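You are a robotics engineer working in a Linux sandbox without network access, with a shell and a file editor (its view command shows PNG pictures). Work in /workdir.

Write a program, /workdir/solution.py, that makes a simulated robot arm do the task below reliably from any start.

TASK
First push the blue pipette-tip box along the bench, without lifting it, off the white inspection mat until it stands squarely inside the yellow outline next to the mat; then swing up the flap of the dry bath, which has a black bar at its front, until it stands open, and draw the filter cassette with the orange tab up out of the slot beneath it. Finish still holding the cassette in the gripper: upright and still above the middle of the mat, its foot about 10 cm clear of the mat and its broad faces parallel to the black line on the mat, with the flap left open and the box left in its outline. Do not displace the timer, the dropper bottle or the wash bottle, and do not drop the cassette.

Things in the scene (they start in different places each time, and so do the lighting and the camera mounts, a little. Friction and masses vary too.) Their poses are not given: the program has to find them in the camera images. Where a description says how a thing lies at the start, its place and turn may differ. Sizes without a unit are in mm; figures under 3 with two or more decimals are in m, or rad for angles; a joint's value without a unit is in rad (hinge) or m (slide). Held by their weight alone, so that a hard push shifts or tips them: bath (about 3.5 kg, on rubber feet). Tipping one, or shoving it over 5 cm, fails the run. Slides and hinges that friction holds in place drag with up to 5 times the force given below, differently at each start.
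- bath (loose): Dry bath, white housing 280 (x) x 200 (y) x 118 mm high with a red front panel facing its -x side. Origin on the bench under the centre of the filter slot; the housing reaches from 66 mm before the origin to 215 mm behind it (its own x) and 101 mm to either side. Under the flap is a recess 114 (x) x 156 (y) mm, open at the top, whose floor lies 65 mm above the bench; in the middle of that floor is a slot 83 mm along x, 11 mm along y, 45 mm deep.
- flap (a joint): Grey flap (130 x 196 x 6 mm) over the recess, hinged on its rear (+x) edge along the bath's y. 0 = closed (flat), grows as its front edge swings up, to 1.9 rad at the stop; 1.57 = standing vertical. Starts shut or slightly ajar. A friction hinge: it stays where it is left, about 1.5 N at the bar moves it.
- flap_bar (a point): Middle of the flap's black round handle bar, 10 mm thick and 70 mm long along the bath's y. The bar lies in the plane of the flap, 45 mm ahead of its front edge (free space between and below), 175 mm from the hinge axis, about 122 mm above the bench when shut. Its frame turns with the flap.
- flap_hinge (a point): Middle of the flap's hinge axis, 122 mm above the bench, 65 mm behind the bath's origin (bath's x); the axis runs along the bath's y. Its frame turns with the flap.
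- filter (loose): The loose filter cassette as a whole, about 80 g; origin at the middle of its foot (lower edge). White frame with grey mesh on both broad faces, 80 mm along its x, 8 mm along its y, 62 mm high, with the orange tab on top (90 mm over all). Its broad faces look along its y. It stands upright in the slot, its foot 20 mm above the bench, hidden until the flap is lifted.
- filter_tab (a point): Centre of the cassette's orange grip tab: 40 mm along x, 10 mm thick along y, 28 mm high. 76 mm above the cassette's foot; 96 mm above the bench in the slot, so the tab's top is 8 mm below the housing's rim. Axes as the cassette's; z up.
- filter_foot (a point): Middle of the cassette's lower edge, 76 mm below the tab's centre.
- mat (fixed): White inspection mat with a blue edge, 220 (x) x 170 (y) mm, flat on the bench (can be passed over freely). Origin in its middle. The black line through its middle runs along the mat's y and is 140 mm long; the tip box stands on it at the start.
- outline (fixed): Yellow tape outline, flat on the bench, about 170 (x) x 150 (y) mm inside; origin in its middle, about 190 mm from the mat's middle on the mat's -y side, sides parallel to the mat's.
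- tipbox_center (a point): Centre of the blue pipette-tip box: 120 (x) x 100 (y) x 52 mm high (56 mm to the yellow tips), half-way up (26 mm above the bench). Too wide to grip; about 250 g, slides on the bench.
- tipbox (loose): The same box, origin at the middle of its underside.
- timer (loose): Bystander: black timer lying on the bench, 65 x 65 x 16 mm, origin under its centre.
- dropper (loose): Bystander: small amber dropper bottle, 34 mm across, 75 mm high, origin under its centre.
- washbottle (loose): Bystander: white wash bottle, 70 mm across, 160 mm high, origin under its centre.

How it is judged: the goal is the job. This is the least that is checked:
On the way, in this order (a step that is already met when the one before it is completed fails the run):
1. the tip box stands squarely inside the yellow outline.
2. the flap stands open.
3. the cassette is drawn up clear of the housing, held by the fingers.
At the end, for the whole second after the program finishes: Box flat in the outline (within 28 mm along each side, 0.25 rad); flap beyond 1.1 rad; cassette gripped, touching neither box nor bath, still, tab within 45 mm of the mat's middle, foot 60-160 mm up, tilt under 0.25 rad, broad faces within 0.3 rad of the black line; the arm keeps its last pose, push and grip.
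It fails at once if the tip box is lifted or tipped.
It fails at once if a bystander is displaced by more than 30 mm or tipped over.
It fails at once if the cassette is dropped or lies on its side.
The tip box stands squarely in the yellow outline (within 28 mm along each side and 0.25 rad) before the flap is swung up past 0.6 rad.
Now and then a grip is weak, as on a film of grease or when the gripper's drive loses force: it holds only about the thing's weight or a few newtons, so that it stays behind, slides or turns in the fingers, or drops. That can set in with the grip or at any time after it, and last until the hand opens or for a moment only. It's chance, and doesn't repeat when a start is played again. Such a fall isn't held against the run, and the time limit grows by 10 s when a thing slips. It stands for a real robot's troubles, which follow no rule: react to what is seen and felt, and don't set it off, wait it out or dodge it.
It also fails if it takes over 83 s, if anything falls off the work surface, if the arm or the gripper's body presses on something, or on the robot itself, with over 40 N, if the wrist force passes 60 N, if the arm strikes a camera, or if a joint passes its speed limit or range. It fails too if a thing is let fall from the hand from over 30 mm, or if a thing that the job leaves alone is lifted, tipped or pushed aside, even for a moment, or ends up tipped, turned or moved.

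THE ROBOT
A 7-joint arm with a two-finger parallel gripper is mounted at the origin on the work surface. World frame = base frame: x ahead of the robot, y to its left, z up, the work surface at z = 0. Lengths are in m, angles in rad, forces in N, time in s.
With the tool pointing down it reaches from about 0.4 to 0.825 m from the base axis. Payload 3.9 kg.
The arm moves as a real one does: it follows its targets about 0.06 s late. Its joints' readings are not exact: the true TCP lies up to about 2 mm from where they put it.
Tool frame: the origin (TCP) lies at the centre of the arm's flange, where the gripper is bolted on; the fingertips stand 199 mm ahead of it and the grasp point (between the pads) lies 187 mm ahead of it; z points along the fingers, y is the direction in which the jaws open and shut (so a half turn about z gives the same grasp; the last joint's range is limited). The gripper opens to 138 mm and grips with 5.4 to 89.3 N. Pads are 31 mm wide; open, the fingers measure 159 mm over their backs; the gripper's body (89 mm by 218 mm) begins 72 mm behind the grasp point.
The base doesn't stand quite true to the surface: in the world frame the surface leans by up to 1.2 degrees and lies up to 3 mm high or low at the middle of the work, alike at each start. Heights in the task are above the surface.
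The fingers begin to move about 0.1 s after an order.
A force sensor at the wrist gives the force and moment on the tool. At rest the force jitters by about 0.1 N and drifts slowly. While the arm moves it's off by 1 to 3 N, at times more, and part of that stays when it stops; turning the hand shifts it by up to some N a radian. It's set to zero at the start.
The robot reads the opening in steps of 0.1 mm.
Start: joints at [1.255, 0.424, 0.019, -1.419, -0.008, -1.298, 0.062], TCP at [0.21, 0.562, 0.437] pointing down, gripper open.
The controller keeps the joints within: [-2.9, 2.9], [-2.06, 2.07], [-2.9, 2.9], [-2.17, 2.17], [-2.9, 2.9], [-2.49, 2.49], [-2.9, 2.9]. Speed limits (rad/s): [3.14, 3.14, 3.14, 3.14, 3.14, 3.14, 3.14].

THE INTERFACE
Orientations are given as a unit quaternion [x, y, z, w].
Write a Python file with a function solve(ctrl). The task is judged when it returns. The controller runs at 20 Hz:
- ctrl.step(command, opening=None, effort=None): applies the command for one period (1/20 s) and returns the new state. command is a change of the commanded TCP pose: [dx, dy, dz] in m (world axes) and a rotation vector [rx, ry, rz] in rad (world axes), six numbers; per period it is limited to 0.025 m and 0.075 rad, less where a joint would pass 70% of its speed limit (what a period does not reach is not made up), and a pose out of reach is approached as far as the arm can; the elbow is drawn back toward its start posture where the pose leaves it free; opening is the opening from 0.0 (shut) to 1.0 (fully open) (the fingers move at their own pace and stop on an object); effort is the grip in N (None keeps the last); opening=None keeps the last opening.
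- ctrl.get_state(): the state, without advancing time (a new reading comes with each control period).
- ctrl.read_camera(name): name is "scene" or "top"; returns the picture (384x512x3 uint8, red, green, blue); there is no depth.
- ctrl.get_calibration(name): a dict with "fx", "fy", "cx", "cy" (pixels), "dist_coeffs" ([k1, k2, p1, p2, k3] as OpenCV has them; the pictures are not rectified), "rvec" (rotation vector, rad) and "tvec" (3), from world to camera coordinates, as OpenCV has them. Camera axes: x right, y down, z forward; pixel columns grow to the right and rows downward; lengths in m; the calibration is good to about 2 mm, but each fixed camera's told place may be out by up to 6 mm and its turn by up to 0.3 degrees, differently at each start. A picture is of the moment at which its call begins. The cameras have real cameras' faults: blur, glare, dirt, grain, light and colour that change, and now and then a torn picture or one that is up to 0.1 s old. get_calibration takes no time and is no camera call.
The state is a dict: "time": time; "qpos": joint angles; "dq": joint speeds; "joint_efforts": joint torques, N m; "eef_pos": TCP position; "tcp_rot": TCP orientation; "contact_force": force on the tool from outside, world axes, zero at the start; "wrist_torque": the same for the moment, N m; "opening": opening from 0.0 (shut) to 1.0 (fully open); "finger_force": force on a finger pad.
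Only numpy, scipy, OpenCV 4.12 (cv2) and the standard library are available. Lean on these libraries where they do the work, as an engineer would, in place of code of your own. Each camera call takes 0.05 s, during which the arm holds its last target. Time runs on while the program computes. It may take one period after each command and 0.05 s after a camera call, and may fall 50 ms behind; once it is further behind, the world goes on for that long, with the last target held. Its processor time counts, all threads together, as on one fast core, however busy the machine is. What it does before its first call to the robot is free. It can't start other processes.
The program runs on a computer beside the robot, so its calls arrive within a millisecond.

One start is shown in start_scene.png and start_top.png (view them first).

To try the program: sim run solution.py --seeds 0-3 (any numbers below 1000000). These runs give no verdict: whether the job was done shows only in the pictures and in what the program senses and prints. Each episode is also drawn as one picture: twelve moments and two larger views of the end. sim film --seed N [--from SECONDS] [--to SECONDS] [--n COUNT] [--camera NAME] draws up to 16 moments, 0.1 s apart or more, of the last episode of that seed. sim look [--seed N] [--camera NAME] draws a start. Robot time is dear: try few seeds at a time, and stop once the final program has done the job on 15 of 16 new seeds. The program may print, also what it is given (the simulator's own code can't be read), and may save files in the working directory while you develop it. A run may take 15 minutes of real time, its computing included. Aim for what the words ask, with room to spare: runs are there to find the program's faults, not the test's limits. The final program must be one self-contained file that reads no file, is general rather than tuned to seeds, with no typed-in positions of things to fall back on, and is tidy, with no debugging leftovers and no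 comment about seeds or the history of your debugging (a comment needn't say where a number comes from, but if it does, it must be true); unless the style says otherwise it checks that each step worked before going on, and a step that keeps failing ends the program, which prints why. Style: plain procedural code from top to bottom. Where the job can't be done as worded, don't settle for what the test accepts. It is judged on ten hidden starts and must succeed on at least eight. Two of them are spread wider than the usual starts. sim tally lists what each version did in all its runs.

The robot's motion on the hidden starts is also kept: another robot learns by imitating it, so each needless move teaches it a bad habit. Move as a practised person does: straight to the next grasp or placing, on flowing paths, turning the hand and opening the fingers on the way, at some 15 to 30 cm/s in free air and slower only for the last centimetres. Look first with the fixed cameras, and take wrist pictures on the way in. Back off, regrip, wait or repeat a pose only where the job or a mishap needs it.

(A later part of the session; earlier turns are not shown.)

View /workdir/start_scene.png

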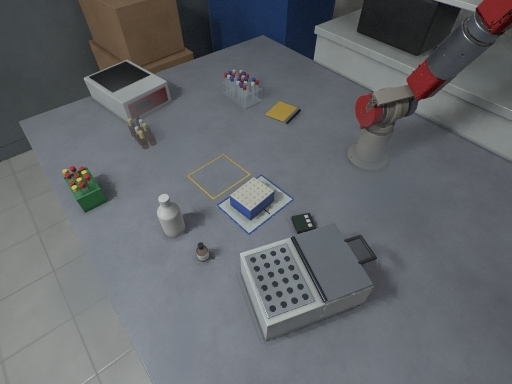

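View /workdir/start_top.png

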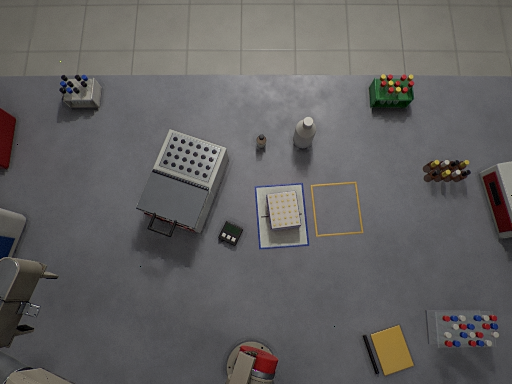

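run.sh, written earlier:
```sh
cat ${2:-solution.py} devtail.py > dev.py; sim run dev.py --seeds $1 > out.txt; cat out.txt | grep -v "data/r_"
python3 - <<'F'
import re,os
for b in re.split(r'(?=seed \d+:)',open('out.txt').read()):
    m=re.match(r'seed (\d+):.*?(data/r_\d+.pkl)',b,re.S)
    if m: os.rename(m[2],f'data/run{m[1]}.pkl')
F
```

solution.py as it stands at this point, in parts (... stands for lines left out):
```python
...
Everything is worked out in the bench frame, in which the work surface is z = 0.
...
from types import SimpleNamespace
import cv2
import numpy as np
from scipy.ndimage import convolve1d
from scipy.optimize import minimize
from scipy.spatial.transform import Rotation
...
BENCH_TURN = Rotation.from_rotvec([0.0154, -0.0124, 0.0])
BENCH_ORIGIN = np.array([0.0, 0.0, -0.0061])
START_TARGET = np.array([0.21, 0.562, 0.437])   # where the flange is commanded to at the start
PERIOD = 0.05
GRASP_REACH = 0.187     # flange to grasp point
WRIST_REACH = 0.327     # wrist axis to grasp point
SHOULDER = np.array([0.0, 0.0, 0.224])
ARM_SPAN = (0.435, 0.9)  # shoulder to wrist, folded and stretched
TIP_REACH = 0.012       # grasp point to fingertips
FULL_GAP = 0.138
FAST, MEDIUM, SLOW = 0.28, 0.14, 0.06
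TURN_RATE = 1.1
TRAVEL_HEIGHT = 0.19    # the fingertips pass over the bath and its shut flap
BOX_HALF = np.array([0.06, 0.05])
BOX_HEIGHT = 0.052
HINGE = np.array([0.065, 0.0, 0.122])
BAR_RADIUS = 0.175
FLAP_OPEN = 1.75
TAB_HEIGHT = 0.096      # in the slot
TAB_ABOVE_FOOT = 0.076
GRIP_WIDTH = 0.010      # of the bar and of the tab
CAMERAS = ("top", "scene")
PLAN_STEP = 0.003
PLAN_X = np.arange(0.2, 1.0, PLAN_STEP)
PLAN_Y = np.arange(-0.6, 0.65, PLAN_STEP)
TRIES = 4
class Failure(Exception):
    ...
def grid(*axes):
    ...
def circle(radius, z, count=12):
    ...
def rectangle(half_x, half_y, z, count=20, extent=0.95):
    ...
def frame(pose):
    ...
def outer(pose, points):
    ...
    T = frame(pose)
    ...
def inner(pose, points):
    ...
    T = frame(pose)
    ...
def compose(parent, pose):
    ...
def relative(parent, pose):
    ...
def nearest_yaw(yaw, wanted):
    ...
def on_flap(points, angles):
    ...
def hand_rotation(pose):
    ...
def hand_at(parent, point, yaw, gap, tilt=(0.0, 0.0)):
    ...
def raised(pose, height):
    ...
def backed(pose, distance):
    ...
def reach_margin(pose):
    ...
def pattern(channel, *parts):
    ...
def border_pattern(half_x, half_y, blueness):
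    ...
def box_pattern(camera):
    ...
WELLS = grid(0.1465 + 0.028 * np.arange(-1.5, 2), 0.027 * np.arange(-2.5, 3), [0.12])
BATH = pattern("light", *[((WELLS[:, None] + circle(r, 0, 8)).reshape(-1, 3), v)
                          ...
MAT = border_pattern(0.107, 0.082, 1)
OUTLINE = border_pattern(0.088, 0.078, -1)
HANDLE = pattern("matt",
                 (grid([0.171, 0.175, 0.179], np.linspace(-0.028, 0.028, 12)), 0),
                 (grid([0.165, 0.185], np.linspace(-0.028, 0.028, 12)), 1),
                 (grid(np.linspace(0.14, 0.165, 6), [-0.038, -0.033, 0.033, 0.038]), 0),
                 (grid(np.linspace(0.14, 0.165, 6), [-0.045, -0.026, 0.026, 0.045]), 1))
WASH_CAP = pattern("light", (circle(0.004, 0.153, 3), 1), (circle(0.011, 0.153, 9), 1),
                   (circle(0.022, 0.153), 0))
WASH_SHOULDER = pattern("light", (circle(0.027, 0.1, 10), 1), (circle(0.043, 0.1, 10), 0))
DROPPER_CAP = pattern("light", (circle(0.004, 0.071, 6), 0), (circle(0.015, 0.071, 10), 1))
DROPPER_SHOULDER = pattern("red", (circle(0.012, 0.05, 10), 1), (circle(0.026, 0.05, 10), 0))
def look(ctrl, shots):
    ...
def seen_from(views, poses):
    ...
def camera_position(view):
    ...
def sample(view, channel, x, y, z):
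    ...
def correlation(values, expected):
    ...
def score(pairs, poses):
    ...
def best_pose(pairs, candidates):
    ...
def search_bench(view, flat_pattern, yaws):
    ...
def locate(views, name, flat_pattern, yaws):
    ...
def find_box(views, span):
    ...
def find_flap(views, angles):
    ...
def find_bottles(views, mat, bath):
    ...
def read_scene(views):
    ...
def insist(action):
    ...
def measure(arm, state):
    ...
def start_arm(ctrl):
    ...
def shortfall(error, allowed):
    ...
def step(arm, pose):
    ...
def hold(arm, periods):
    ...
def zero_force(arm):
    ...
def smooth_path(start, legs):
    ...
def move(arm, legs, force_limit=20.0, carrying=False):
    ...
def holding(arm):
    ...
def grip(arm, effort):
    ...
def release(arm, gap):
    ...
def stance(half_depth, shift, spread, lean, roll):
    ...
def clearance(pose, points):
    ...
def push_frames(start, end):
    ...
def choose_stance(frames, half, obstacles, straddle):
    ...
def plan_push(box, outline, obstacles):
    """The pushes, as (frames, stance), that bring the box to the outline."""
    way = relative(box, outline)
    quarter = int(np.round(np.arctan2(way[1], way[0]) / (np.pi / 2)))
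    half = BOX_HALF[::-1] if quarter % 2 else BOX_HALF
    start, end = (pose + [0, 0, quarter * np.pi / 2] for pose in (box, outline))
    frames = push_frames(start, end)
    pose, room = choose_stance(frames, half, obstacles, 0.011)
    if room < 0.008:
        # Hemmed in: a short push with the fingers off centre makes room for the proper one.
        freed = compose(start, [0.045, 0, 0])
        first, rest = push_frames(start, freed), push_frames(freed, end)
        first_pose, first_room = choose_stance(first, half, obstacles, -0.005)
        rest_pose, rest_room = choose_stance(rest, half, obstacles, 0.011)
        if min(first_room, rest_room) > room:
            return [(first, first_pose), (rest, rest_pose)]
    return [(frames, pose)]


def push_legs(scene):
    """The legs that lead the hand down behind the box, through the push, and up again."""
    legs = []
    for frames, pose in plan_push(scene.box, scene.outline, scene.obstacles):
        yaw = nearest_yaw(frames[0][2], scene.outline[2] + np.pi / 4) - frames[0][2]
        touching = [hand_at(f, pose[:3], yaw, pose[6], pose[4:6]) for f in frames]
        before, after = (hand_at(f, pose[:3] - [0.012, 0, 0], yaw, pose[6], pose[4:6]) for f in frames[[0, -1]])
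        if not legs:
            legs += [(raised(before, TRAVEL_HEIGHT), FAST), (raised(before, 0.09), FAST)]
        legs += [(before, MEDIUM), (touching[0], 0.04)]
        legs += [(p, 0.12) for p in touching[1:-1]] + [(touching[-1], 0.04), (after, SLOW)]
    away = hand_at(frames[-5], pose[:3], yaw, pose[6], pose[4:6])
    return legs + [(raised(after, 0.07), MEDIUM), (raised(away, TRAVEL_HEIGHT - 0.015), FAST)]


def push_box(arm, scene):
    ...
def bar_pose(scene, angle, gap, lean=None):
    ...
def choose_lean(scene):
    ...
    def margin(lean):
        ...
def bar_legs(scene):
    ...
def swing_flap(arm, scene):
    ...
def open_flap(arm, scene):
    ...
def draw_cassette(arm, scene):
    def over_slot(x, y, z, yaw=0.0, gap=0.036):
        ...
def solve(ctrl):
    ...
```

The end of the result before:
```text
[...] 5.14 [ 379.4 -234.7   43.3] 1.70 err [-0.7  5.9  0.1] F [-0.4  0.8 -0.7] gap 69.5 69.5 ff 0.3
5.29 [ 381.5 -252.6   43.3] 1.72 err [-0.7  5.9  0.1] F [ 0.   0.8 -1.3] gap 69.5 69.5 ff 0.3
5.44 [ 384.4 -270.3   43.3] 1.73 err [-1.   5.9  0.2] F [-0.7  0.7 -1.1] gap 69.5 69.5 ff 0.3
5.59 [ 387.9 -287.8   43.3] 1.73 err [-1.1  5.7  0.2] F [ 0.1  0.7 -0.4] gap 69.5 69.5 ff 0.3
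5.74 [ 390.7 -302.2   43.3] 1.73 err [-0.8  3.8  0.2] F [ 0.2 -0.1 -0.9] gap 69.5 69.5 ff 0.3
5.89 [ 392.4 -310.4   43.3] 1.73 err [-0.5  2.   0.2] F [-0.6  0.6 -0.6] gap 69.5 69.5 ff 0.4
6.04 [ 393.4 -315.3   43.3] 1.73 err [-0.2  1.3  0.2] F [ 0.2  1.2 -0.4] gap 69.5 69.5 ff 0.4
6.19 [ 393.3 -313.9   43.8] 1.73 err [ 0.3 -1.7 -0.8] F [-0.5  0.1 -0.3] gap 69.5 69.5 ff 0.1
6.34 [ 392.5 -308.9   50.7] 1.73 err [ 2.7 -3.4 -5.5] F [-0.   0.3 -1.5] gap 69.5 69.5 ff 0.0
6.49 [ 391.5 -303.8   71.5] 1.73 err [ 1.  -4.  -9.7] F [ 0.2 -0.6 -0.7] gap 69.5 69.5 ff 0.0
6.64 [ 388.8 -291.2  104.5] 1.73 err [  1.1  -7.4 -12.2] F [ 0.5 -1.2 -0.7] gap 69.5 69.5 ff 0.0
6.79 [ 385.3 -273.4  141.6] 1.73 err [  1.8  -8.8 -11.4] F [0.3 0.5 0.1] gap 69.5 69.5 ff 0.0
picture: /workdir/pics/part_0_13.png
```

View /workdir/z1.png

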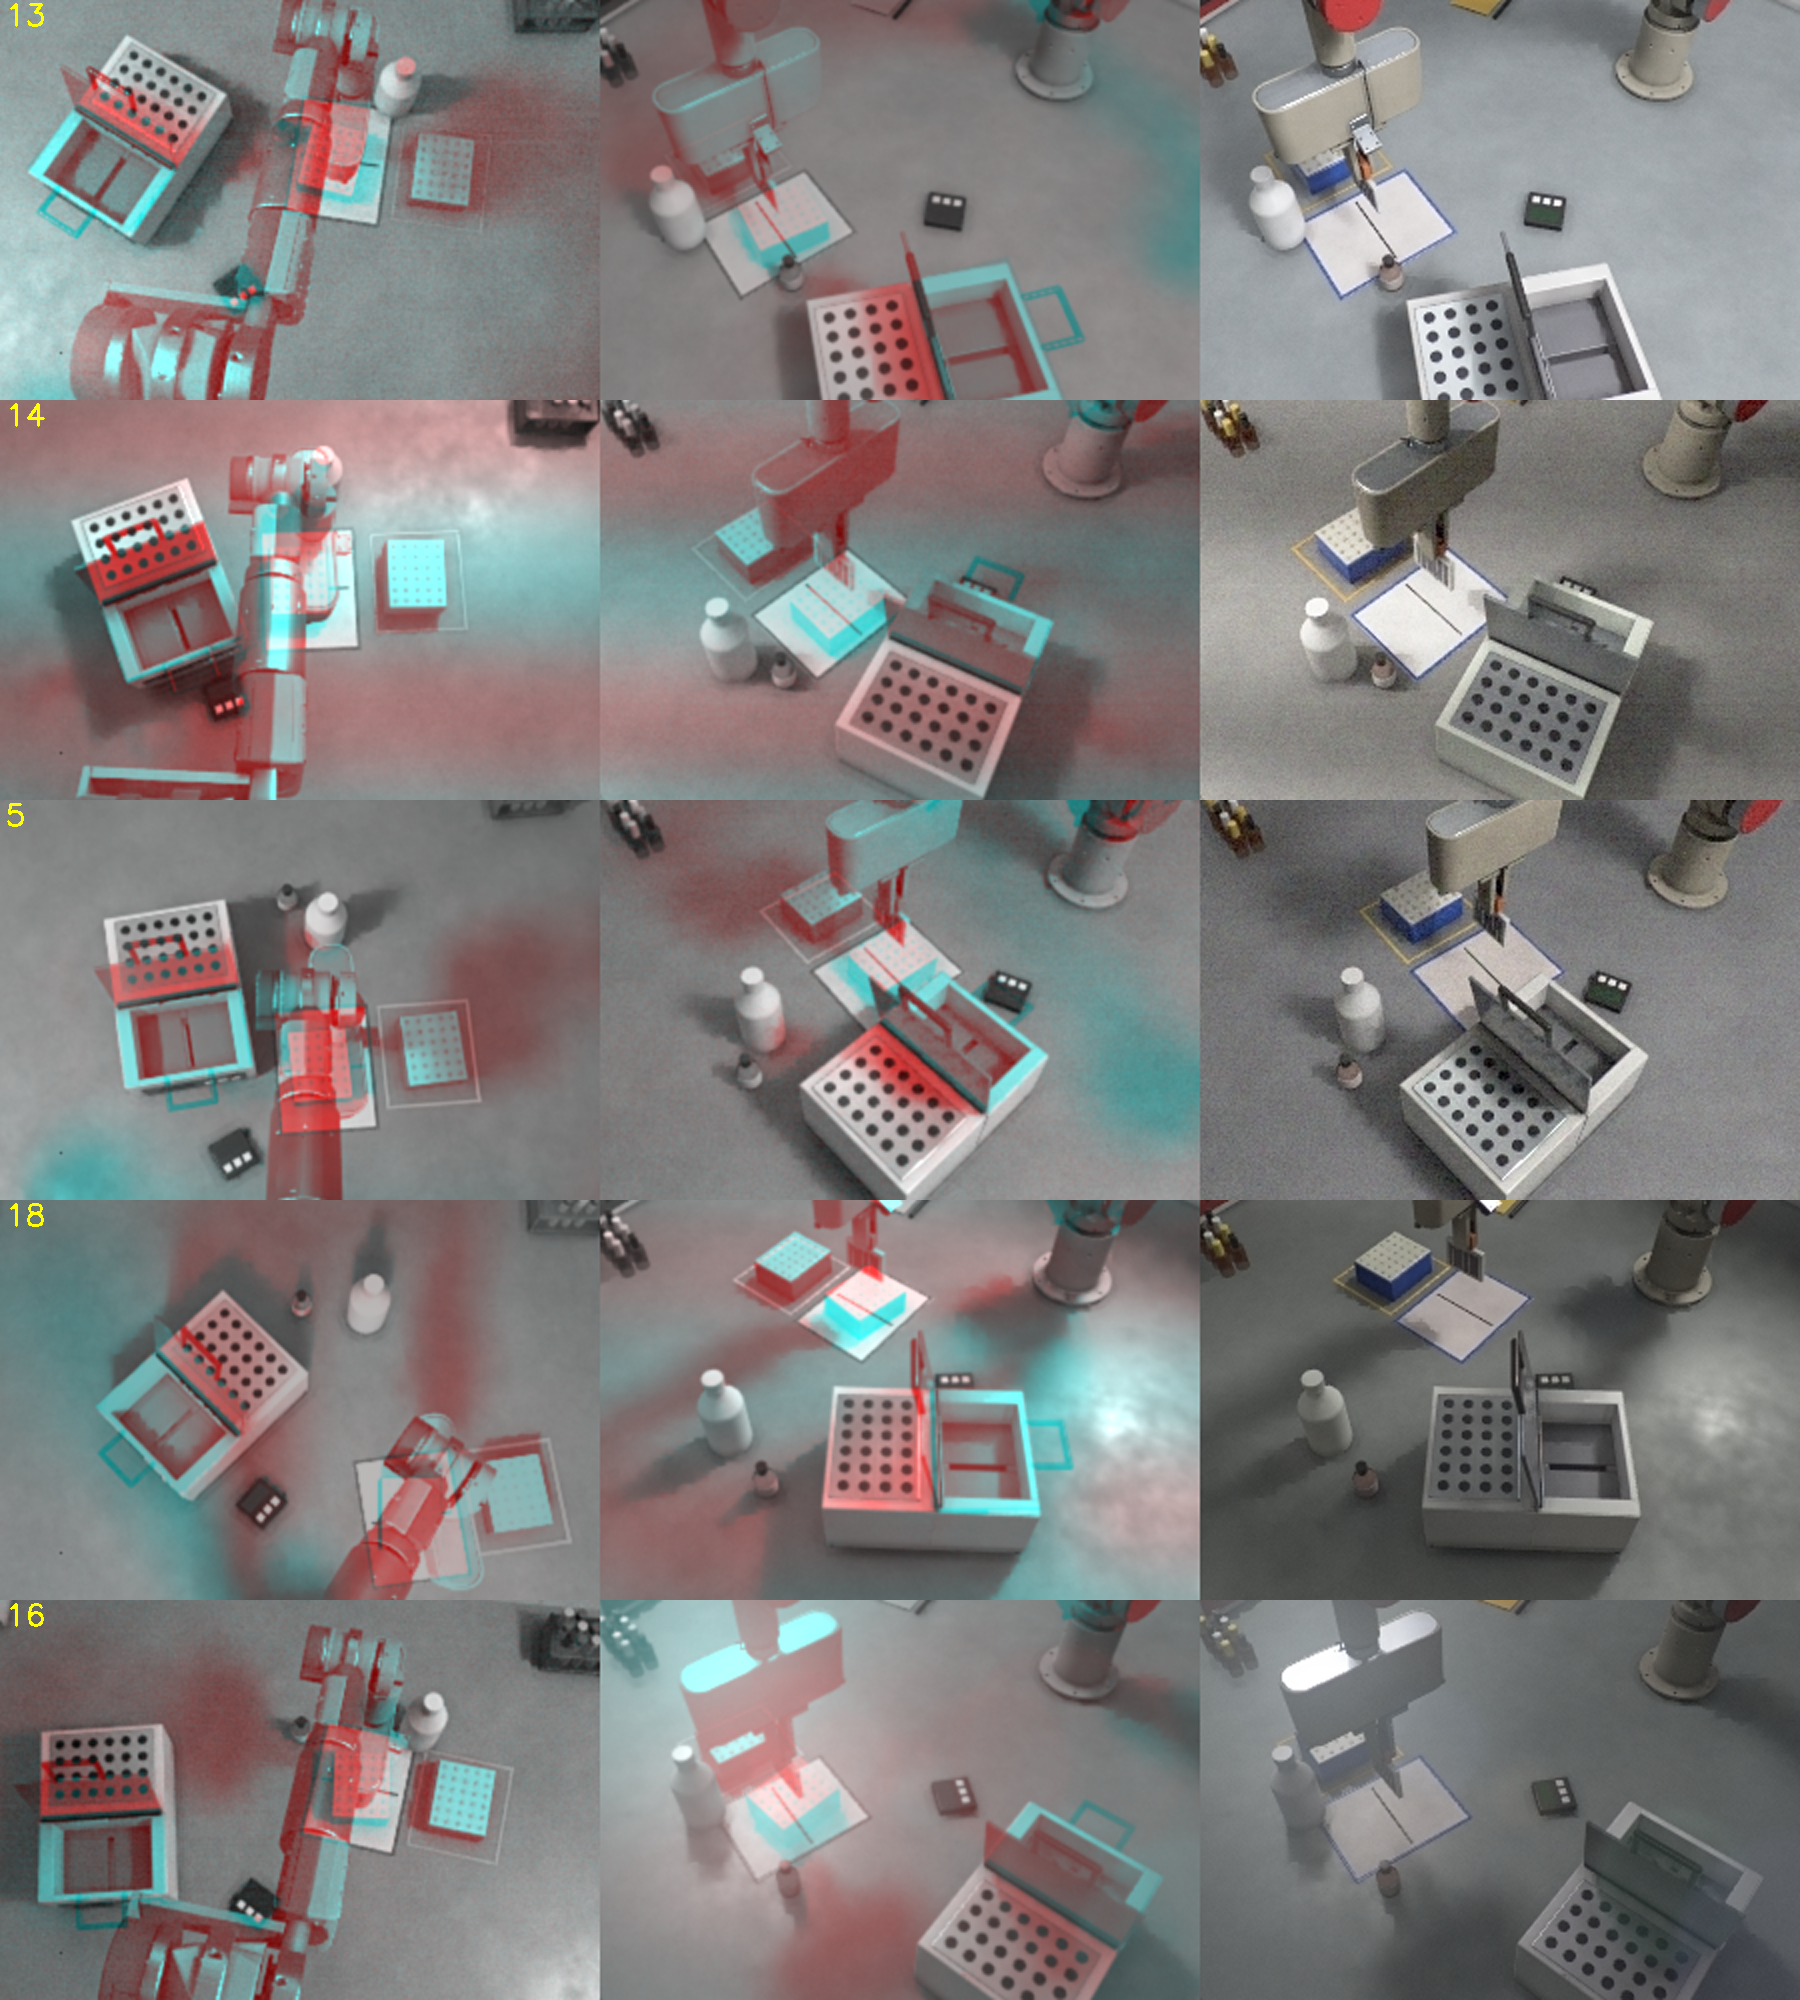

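```bash
cd /workdir; python3 - <<'E'
s=open('solution.py').read()
s=s.replace('''    frames = push_frames(start, end)
''','''    end = compose(end, [0.005, 0, 0])   # the box stops this much short of the hand's target
    frames = push_frames(start, end)
''')
s=s.replace('''        yaw = nearest_yaw(frames[0][2], scene.outline[2] + np.pi / 4) - frames[0][2]
''','''        # The last joint stays in range while the hand is turned within 2.5 rad of the arm's heading.
        heading = np.arctan2(scene.outline[1], scene.outline[0])
        yaw = nearest_yaw(frames[-1][2], min(np.pi / 4, heading + 2.5 - np.pi / 2)) - frames[-1][2]
''')
open('solution.py','w').write(s)
E
bash run.sh 30-37 | grep -v "q range\|drawn\|printed"
```

```text
seed 30: ran (21.57 s, 0.37 s of it while the program computed)
  peaks (forces smoothed over 0.04 s; joint_speed as a share of its limit): {'wrist_N': 6.9, 'joint_speed': 0.35}
      [move 0.57-9.12 -> True Fmax 4.8 moved [ 244.9 -256.4 -119.3] gap 38.0 ff 0.0]
    box 0, 0 mm and 0.02 rad from the outline's middle
      [grip 9.22-9.82 -> True Fmax 1.2 moved [0. 0. 0.] gap 9.5 ff 22.0]
      [swing_flap 9.82-12.52 -> True Fmax 6.9 moved [206.1 -12.3 171.7] gap 9.5 ff 22.0]
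      [move 12.72-15.77 -> True Fmax 3.0 moved [ -96.7    4.3 -201.4] gap 36.0 ff 0.0]
      [grip 15.77-16.42 -> True Fmax 2.9 moved [-0.  -0.3  0. ] gap 9.8 ff 50.0]
      [move 16.42-19.87 -> True Fmax 3.8 moved [-134.9 -365.3   79.9] gap 9.8 ff 50.0]
    done: the cassette is held above the mat
seed 31: ran (22.07 s, 0.38 s of it while the program computed)
  peaks (forces smoothed over 0.04 s; joint_speed as a share of its limit): {'wrist_N': 8.39, 'joint_speed': 0.42}
      [move 0.57-9.22 -> True Fmax 4.7 moved [ 248.9 -481.  -103.6] gap 38.0 ff 0.0]
    box 2, -4 mm and 0.00 rad from the outline's middle
      [grip 9.32-10.38 -> True Fmax 8.2 moved [-4.7 -0.9  0. ] gap 9.5 ff 22.0]
      [swing_flap 10.38-12.97 -> True Fmax 8.8 moved [204.8  39.2 150.8] gap 9.5 ff 22.0]
      [move 13.18-16.23 -> True Fmax 2.2 moved [ -98.7  -19.3 -196.2] gap 36.0 ff 0.0]
      [grip 16.23-16.82 -> True Fmax 2.3 moved [0. 0. 0.] gap 9.8 ff 50.0]
      [move 16.82-20.38 -> True Fmax 2.8 moved [ -44.2 -293.    79.9] gap 9.8 ff 50.0]
    done: the cassette is held above the mat
seed 32: ran (21.56 s, 0.36 s of it while the program computed)
  peaks (forces smoothed over 0.04 s; joint_speed as a share of its limit): {'wrist_N': 5.28, 'joint_speed': 0.38}
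      [move 0.56-8.66 -> True Fmax 5.2 moved [ 296.  -408.5 -107.1] gap 38.0 ff 0.0]
    box -2, 2 mm and 0.02 rad from the outline's middle
      [grip 8.76-9.71 -> True Fmax 4.6 moved [2.7 0.2 0. ] gap 9.5 ff 22.0]
      [swing_flap 9.71-12.31 -> True Fmax 5.4 moved [204.1  13.8 155. ] gap 9.5 ff 22.0]
      [move 12.51-15.56 -> True Fmax 3.2 moved [ -95.8   -6.9 -196.9] gap 36.0 ff 0.0]
      [grip 15.56-16.21 -> True Fmax 3.4 moved [ 0.  -0.4  0. ] gap 9.8 ff 50.0]
      [move 16.21-19.86 -> True Fmax 5.9 moved [ -60.8 -226.9   79.9] gap 9.8 ff 50.0]
    done: the cassette is held above the mat
seed 33: ran (22.63 s, 0.38 s of it while the program computed)
  peaks (forces smoothed over 0.04 s; joint_speed as a share of its limit): {'wrist_N': 8.78, 'joint_speed': 0.42}
      [move 0.58-9.83 -> True Fmax 3.8 moved [ 152.8 -213.  -125.4] gap 38.0 ff 0.0]
    box -2, -2 mm and 0.02 rad from the outline's middle
      [grip 9.93-10.58 -> True Fmax 4.5 moved [0.3 0.  0. ] gap 9.3 ff 22.0]
      [swing_flap 10.58-13.33 -> True Fmax 9.2 moved [214.5  14.7 161.2] gap 8.7 ff 22.1]
      [move 13.53-16.58 -> True Fmax 2.4 moved [-105.1   -5.6 -184.8] gap 36.0 ff 0.0]
      [grip 16.58-17.18 -> True Fmax 2.1 moved [0. 0. 0.] gap 9.8 ff 50.0]
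      [move 17.18-20.93 -> True Fmax 3.3 moved [  31.  -461.6   79.9] gap 9.8 ff 50.0]
    done: the cassette is held above the mat
seed 34: ran (21.37 s, 0.38 s of it while the program computed)
  peaks (forces smoothed over 0.04 s; joint_speed as a share of its limit): {'wrist_N': 9.0, 'joint_speed': 0.37}
      [move 0.57-8.93 -> True Fmax 6.1 moved [ 156.7 -250.2 -114.9] gap 38.0 ff 0.0]
    box -2, -8 mm and 0.01 rad from the outline's middle
      [grip 9.03-9.72 -> True Fmax 3.7 moved [ 0.1 -0.   0. ] gap 9.5 ff 22.0]
      [swing_flap 9.72-12.38 -> True Fmax 6.9 moved [205.1 -27.6 162.7] gap 9.5 ff 22.0]
      [move 12.57-15.62 -> True Fmax 2.2 moved [ -96.6   14.  -196.8] gap 36.0 ff 0.0]
      [grip 15.62-16.23 -> True Fmax 3.4 moved [0. 0. 0.] gap 9.8 ff 49.8]
      [move 16.23-19.68 -> True Fmax 8.7 moved [  56.8 -306.1   79.9] gap 9.8 ff 49.8]
    done: the cassette is held above the mat
seed 35: ran (22.53 s, 0.38 s of it while the program computed)
  peaks (forces smoothed over 0.04 s; joint_speed as a share of its limit): {'wrist_N': 6.72, 'joint_speed': 0.44}
      [move 0.58-9.83 -> True Fmax 5.0 moved [ 307.9 -406.7 -108. ] gap 38.0 ff 0.0]
    box 1, -6 mm and 0.01 rad from the outline's middle
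      [grip 9.93-10.53 -> True Fmax 2.2 moved [0. 0. 0.] gap 9.5 ff 22.0]
      [swing_flap 10.53-13.13 -> True Fmax 7.2 moved [200.4  43.4 156.3] gap 9.5 ff 22.0]
      [move 13.33-16.38 -> True Fmax 2.7 moved [ -94.1  -20.4 -197.3] gap 36.0 ff 0.0]
      [grip 16.38-16.98 -> True Fmax 1.7 moved [0. 0. 0.] gap 9.8 ff 50.0]
      [move 16.98-20.83 -> True Fmax 3.7 moved [-186.7 -400.3   79.9] gap 9.8 ff 50.0]
    done: the cassette is held above the mat
seed 36: ran (22.72 s, 0.38 s of it while the program computed)
  peaks (forces smoothed over 0.04 s; joint_speed as a share of its limit): {'wrist_N': 8.39, 'joint_speed': 0.37}
      [move 0.57-9.88 -> True Fmax 4.2 moved [ 194.8 -247.9 -125.4] gap 38.0 ff 0.0]
    box 0, -0 mm and -0.00 rad from the outline's middle
      [grip 9.97-10.62 -> True Fmax 6.4 moved [ 0.7 -0.1  0. ] gap 9.1 ff 21.9]
      [swing_flap 10.62-13.38 -> True Fmax 8.3 moved [213.9 -27.4 162. ] gap 8.7 ff 22.2]
      [move 13.57-16.62 -> True Fmax 2.7 moved [-105.    14.3 -185.6] gap 36.0 ff 0.0]
      [grip 16.62-17.23 -> True Fmax 2.2 moved [0. 0. 0.] gap 9.8 ff 50.0]
      [move 17.23-21.02 -> True Fmax 4.1 moved [ -79.2 -466.7   79.9] gap 9.8 ff 50.0]
    done: the cassette is held above the mat
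seed 37: ran (23.52 s, 0.37 s of it while the program computed)
  peaks (forces smoothed over 0.04 s; joint_speed as a share of its limit): {'wrist_N': 8.84, 'joint_speed': 0.37}
      [move 0.57-10.27 -> True Fmax 4.5 moved [ 227.1 -229.7 -126.3] gap 38.0 ff 0.0]
    box -0, 0 mm and 0.01 rad from the outline's middle
      [grip 10.37-10.97 -> True Fmax 1.4 moved [0. 0. 0.] gap 9.1 ff 22.0]
      [swing_flap 10.97-13.72 -> True Fmax 9.2 moved [210.8  -2.1 159.5] gap 8.7 ff 22.1]
      [move 13.92-16.97 -> True Fmax 2.2 moved [-100.7    2.1 -182.2] gap 36.0 ff 0.0]
      [grip 16.97-17.57 -> True Fmax 2.5 moved [0. 0. 0.] gap 9.8 ff 50.0]
      [move 17.57-21.82 -> True Fmax 4.1 moved [ -59.5 -560.4   79.9] gap 9.8 ff 50.0]
    done: the cassette is held above the mat
8 run
```

```bash
cd /workdir; cat > held.py <<'E'
import glob,pickle,numpy as np,cv2,solution as S,sys
T=[];A=[]
for f in sorted(glob.glob('data/run*.pkl'),key=lambda f:int(f[8:-4])):
    L,P,end,SC=pickle.load(open(f,'rb'));sc=SC[0]
    k=(L[:,7]==0)&(L[:,14]>.007)&(L[:,14]<.0101);ff=L[k,15]
    print(f,'ff values',sorted(set(np.round(ff/3).astype(int)*3)),'gap',L[-60:,14].min(),L[-60:,14].max())
    class C:
        def get_calibration(s,n):return end[n][1]
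        def read_camera(s,n):return end[n][0]
    v=S.look(C(),1)[1];v['rgb']=end['scene'][0]
    P=v['P']@S.frame(sc['mat_seen'][1]);v['P']=P
    Z,Y=np.meshgrid(np.arange(.22,.06,-.0005),np.arange(-.07,.07,.0005),indexing='ij')
    im=S.sample(v,'rgb',0*Y+.004,Y,Z)[:320,:280];im=np.clip(im*(110/im.mean()),0,255).astype(np.uint8);A.append(im.copy());cv2.putText(im,f[8:-4],(2,15),0,.6,(255,255,0));T.append(im)
T=T[-20:]+[np.mean(A,0).astype(np.uint8)]
while len(T)%7:T.append(0*T[0])
cv2.imwrite('z1.png',np.vstack([np.hstack(T[i:i+7]) for i in range(0,len(T),7)])[...,::-1])
E
python3 held.py
```

View /workdir/z1.png

```text
data/run0.pkl ff values [np.int64(9), np.int64(21), np.int64(51)] gap 0.009811862189271697 0.009811862189271697
data/run1.pkl ff values [np.int64(9), np.int64(21), np.int64(24), np.int64(51)] gap 0.009811862189271697 0.009811862189271697
data/run5.pkl ff values [np.int64(9), np.int64(21), np.int64(24), np.int64(51)] gap 0.009811862189271697 0.009811862189271697
data/run13.pkl ff values [np.int64(9), np.int64(21), np.int64(51)] gap 0.009811862189271697 0.009811862189271697
data/run14.pkl ff values [np.int64(9), np.int64(21), np.int64(24), np.int64(51)] gap 0.009811862189271697 0.009811862189271697
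data/run16.pkl ff values [np.int64(9), np.int64(21), np.int64(24), np.int64(51)] gap 0.009811862189271697 0.009811862189271697
data/run18.pkl ff values [np.int64(9), np.int64(21), np.int64(24), np.int64(51)] gap 0.009811862189271697 0.009811862189271697
data/run30.pkl ff values [np.int64(9), np.int64(21), np.int64(51)] gap 0.009811862189271697 0.009811862189271697
data/run31.pkl ff values [np.int64(6), np.int64(9), np.int64(21), np.int64(27), np.int64(51)] gap 0.009811862189271697 0.009946271260357612
data/run32.pkl ff values [np.int64(9), np.int64(21), np.int64(51)] gap 0.009811862189271697 0.009811862189271697
data/run33.pkl ff values [np.int64(9), np.int64(21), np.int64(24), np.int64(51)] gap 0.009811862189271697 0.009811862189271697
data/run34.pkl ff values [np.int64(9), np.int64(21), np.int64(51)] gap 0.009811862189271697 0.009946271260357612
data/run35.pkl ff values [np.int64(9), np.int64(21), np.int64(51)] gap 0.009811862189271697 0.009811862189271697
data/run36.pkl ff values [np.int64(9), np.int64(21), np.int64(24), np.int64(51)] gap 0.009811862189271697 0.009811862189271697
data/run37.pkl ff values [np.int64(9), np.int64(21), np.int64(24), np.int64(51)] gap 0.009811862189271697 0.009811862189271697
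```

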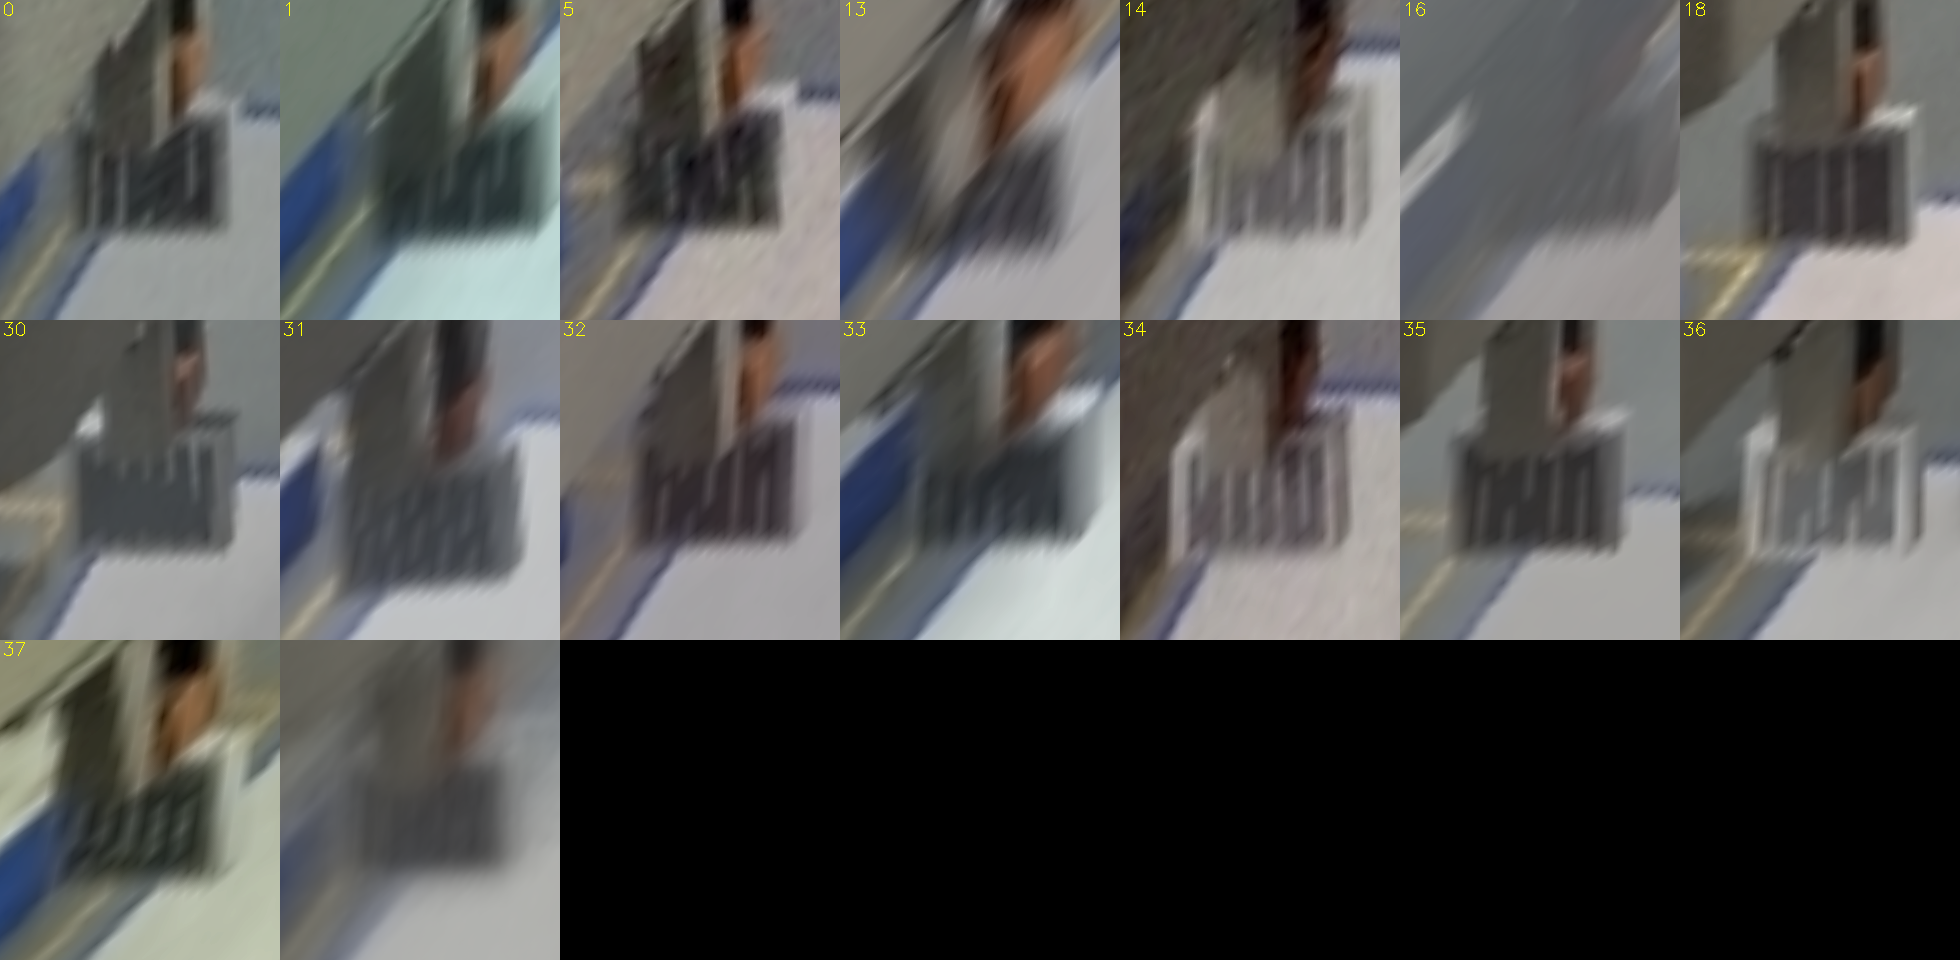

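```bash
cd /workdir; python3 - <<'E'
import pickle,numpy as np
np.set_printoptions(precision=2,suppress=True,linewidth=200)
for s in(31,34):
    L=pickle.load(open(f'data/run{s}.pkl','rb'))[0][-90:]
    k=np.where(L[:,14]>.0099)[0];k=k[k>14];print(s,k)
    for r in L[max(0,k[0]-5):k[-1]+6]:print('%.2f'%r[0],r[1:4]*1e3,r[11:14],'%.2f %.1f'%(r[14]*1e3,r[15]),r[23:26])
E
```

```text
31 [88 89]
20.38 [ 519.41 -189.37  176.  ] [-0.23 -0.68 -1.2 ] 9.81 50.0 [-0.09  0.02 -0.01]
20.43 [ 519.41 -189.37  176.  ] [-0.43 -0.43 -0.69] 9.81 50.0 [-0.1   0.05 -0.  ]
20.48 [ 519.41 -189.37  176.  ] [-0.91 -0.08 -0.63] 9.81 50.0 [-0.04  0.09 -0.01]
20.52 [ 519.41 -189.37  176.  ] [-0.36 -0.5  -0.24] 9.81 50.0 [-0.05  0.07 -0.01]
20.57 [ 519.41 -189.37  176.  ] [-0.05 -0.28 -0.16] 9.81 50.0 [-0.09  0.07  0.  ]
20.62 [ 519.41 -189.37  176.  ] [-0.49 -0.33 -1.17] 9.95 28.1 [-0.1   0.02 -0.02]
20.68 [ 519.41 -189.37  176.  ] [ 0.46  4.75 -0.63] 9.95 7.3 [ 0.37 -0.09  0.01]
34 [25 26 27 28 29 30]
16.52 [478.63 301.91 104.43] [ 1.9   6.61 -2.58] 9.81 49.8 [ 1.52 -0.45 -0.22]
16.57 [478.63 301.91 108.08] [ 1.61  6.83 -2.96] 9.81 49.8 [ 1.71 -0.82 -0.28]
16.62 [478.63 301.91 112.  ] [ 3.36  7.41 -2.97] 9.81 49.8 [ 1.79 -0.88 -0.27]
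16.68 [478.63 301.91 116.  ] [ 2.57  7.11 -2.52] 9.81 49.8 [ 1.78 -0.88 -0.26]
16.73 [478.63 301.91 120.  ] [ 3.17  6.95 -2.89] 9.81 49.8 [ 1.76 -0.87 -0.26]
16.77 [478.63 301.91 124.  ] [ 2.96  6.89 -3.38] 9.95 49.8 [ 1.75 -0.87 -0.27]
16.82 [478.63 301.91 128.  ] [ 3.4   6.9  -3.14] 9.95 49.8 [ 1.73 -0.88 -0.26]
16.88 [478.63 301.91 132.03] [ 3.05  6.68 -3.03] 9.95 49.8 [ 1.73 -0.87 -0.24]
16.93 [478.63 301.91 136.19] [ 2.87  7.15 -3.1 ] 9.95 49.8 [ 1.71 -0.86 -0.25]
16.98 [478.63 301.91 140.65] [ 2.82  6.77 -2.63] 9.95 49.8 [ 1.7  -0.88 -0.24]
17.02 [478.63 301.91 145.58] [ 2.55  5.63 -2.65] 9.95 49.8 [ 1.69 -0.84 -0.22]
17.07 [478.63 301.91 151.08] [-0.15  0.29  1.39] 9.81 49.8 [-0.01  0.01  0.01]
17.12 [478.63 301.91 157.15] [-1.13 -1.85 -1.61] 9.81 49.8 [-0.19  0.09  0.01]
17.18 [478.63 301.91 163.69] [-1.95 -1.67 -1.2 ] 9.81 49.8 [-0.16  0.18  0.  ]
17.23 [478.63 301.91 170.53] [-0.33 -0.46 -1.31] 9.81 49.8 [-0.03 -0.01  0.01]
17.27 [478.63 301.91 177.5 ] [ 2.4   0.92 -1.04] 9.81 49.8 [ 0.11 -0.25  0.01]
```

```bash
cd /workdir; sim film --seed 31 --from 20.4 --to 22.0 --n 12 --camera scene; ls pics | grep _31.png; sim tally
```

```text
picture: /workdir/pics/part_1_31.png
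film_44_31.png
part_1_31.png
version 1, probe.py: 4 runs, on seeds 0-3; peak wrist force 1 N, highest fall 0 mm, largest shift of a thing to be left alone 0 mm
version 2, probe.py: 24 runs, on seeds 0-23; peak wrist force 1 N, highest fall 0 mm, largest shift of a thing to be left alone 0 mm
version 3, probe2.py: 1 runs, on seeds 12; peak wrist force 6 N, highest fall 0 mm, largest shift of a thing to be left alone 0 mm
version 4, dev.py: 2 runs, on seeds 0-1; peak wrist force 8 N, highest fall 0 mm, largest shift of a thing to be left alone 0 mm
version 5, dev.py: 5 runs, on seeds 5,13-14,16,18; peak wrist force 9 N, highest fall 0 mm, largest shift of a thing to be left alone 0 mm
version 6, dev.py: 8 runs, on seeds 30-37; peak wrist force 9 N, highest fall 0 mm, largest shift of a thing to be left alone 0 mm
The program as it stands hasn't run.
```

View /workdir/pics/part_1_31.png

View /workdir/pics/film_44_31.png

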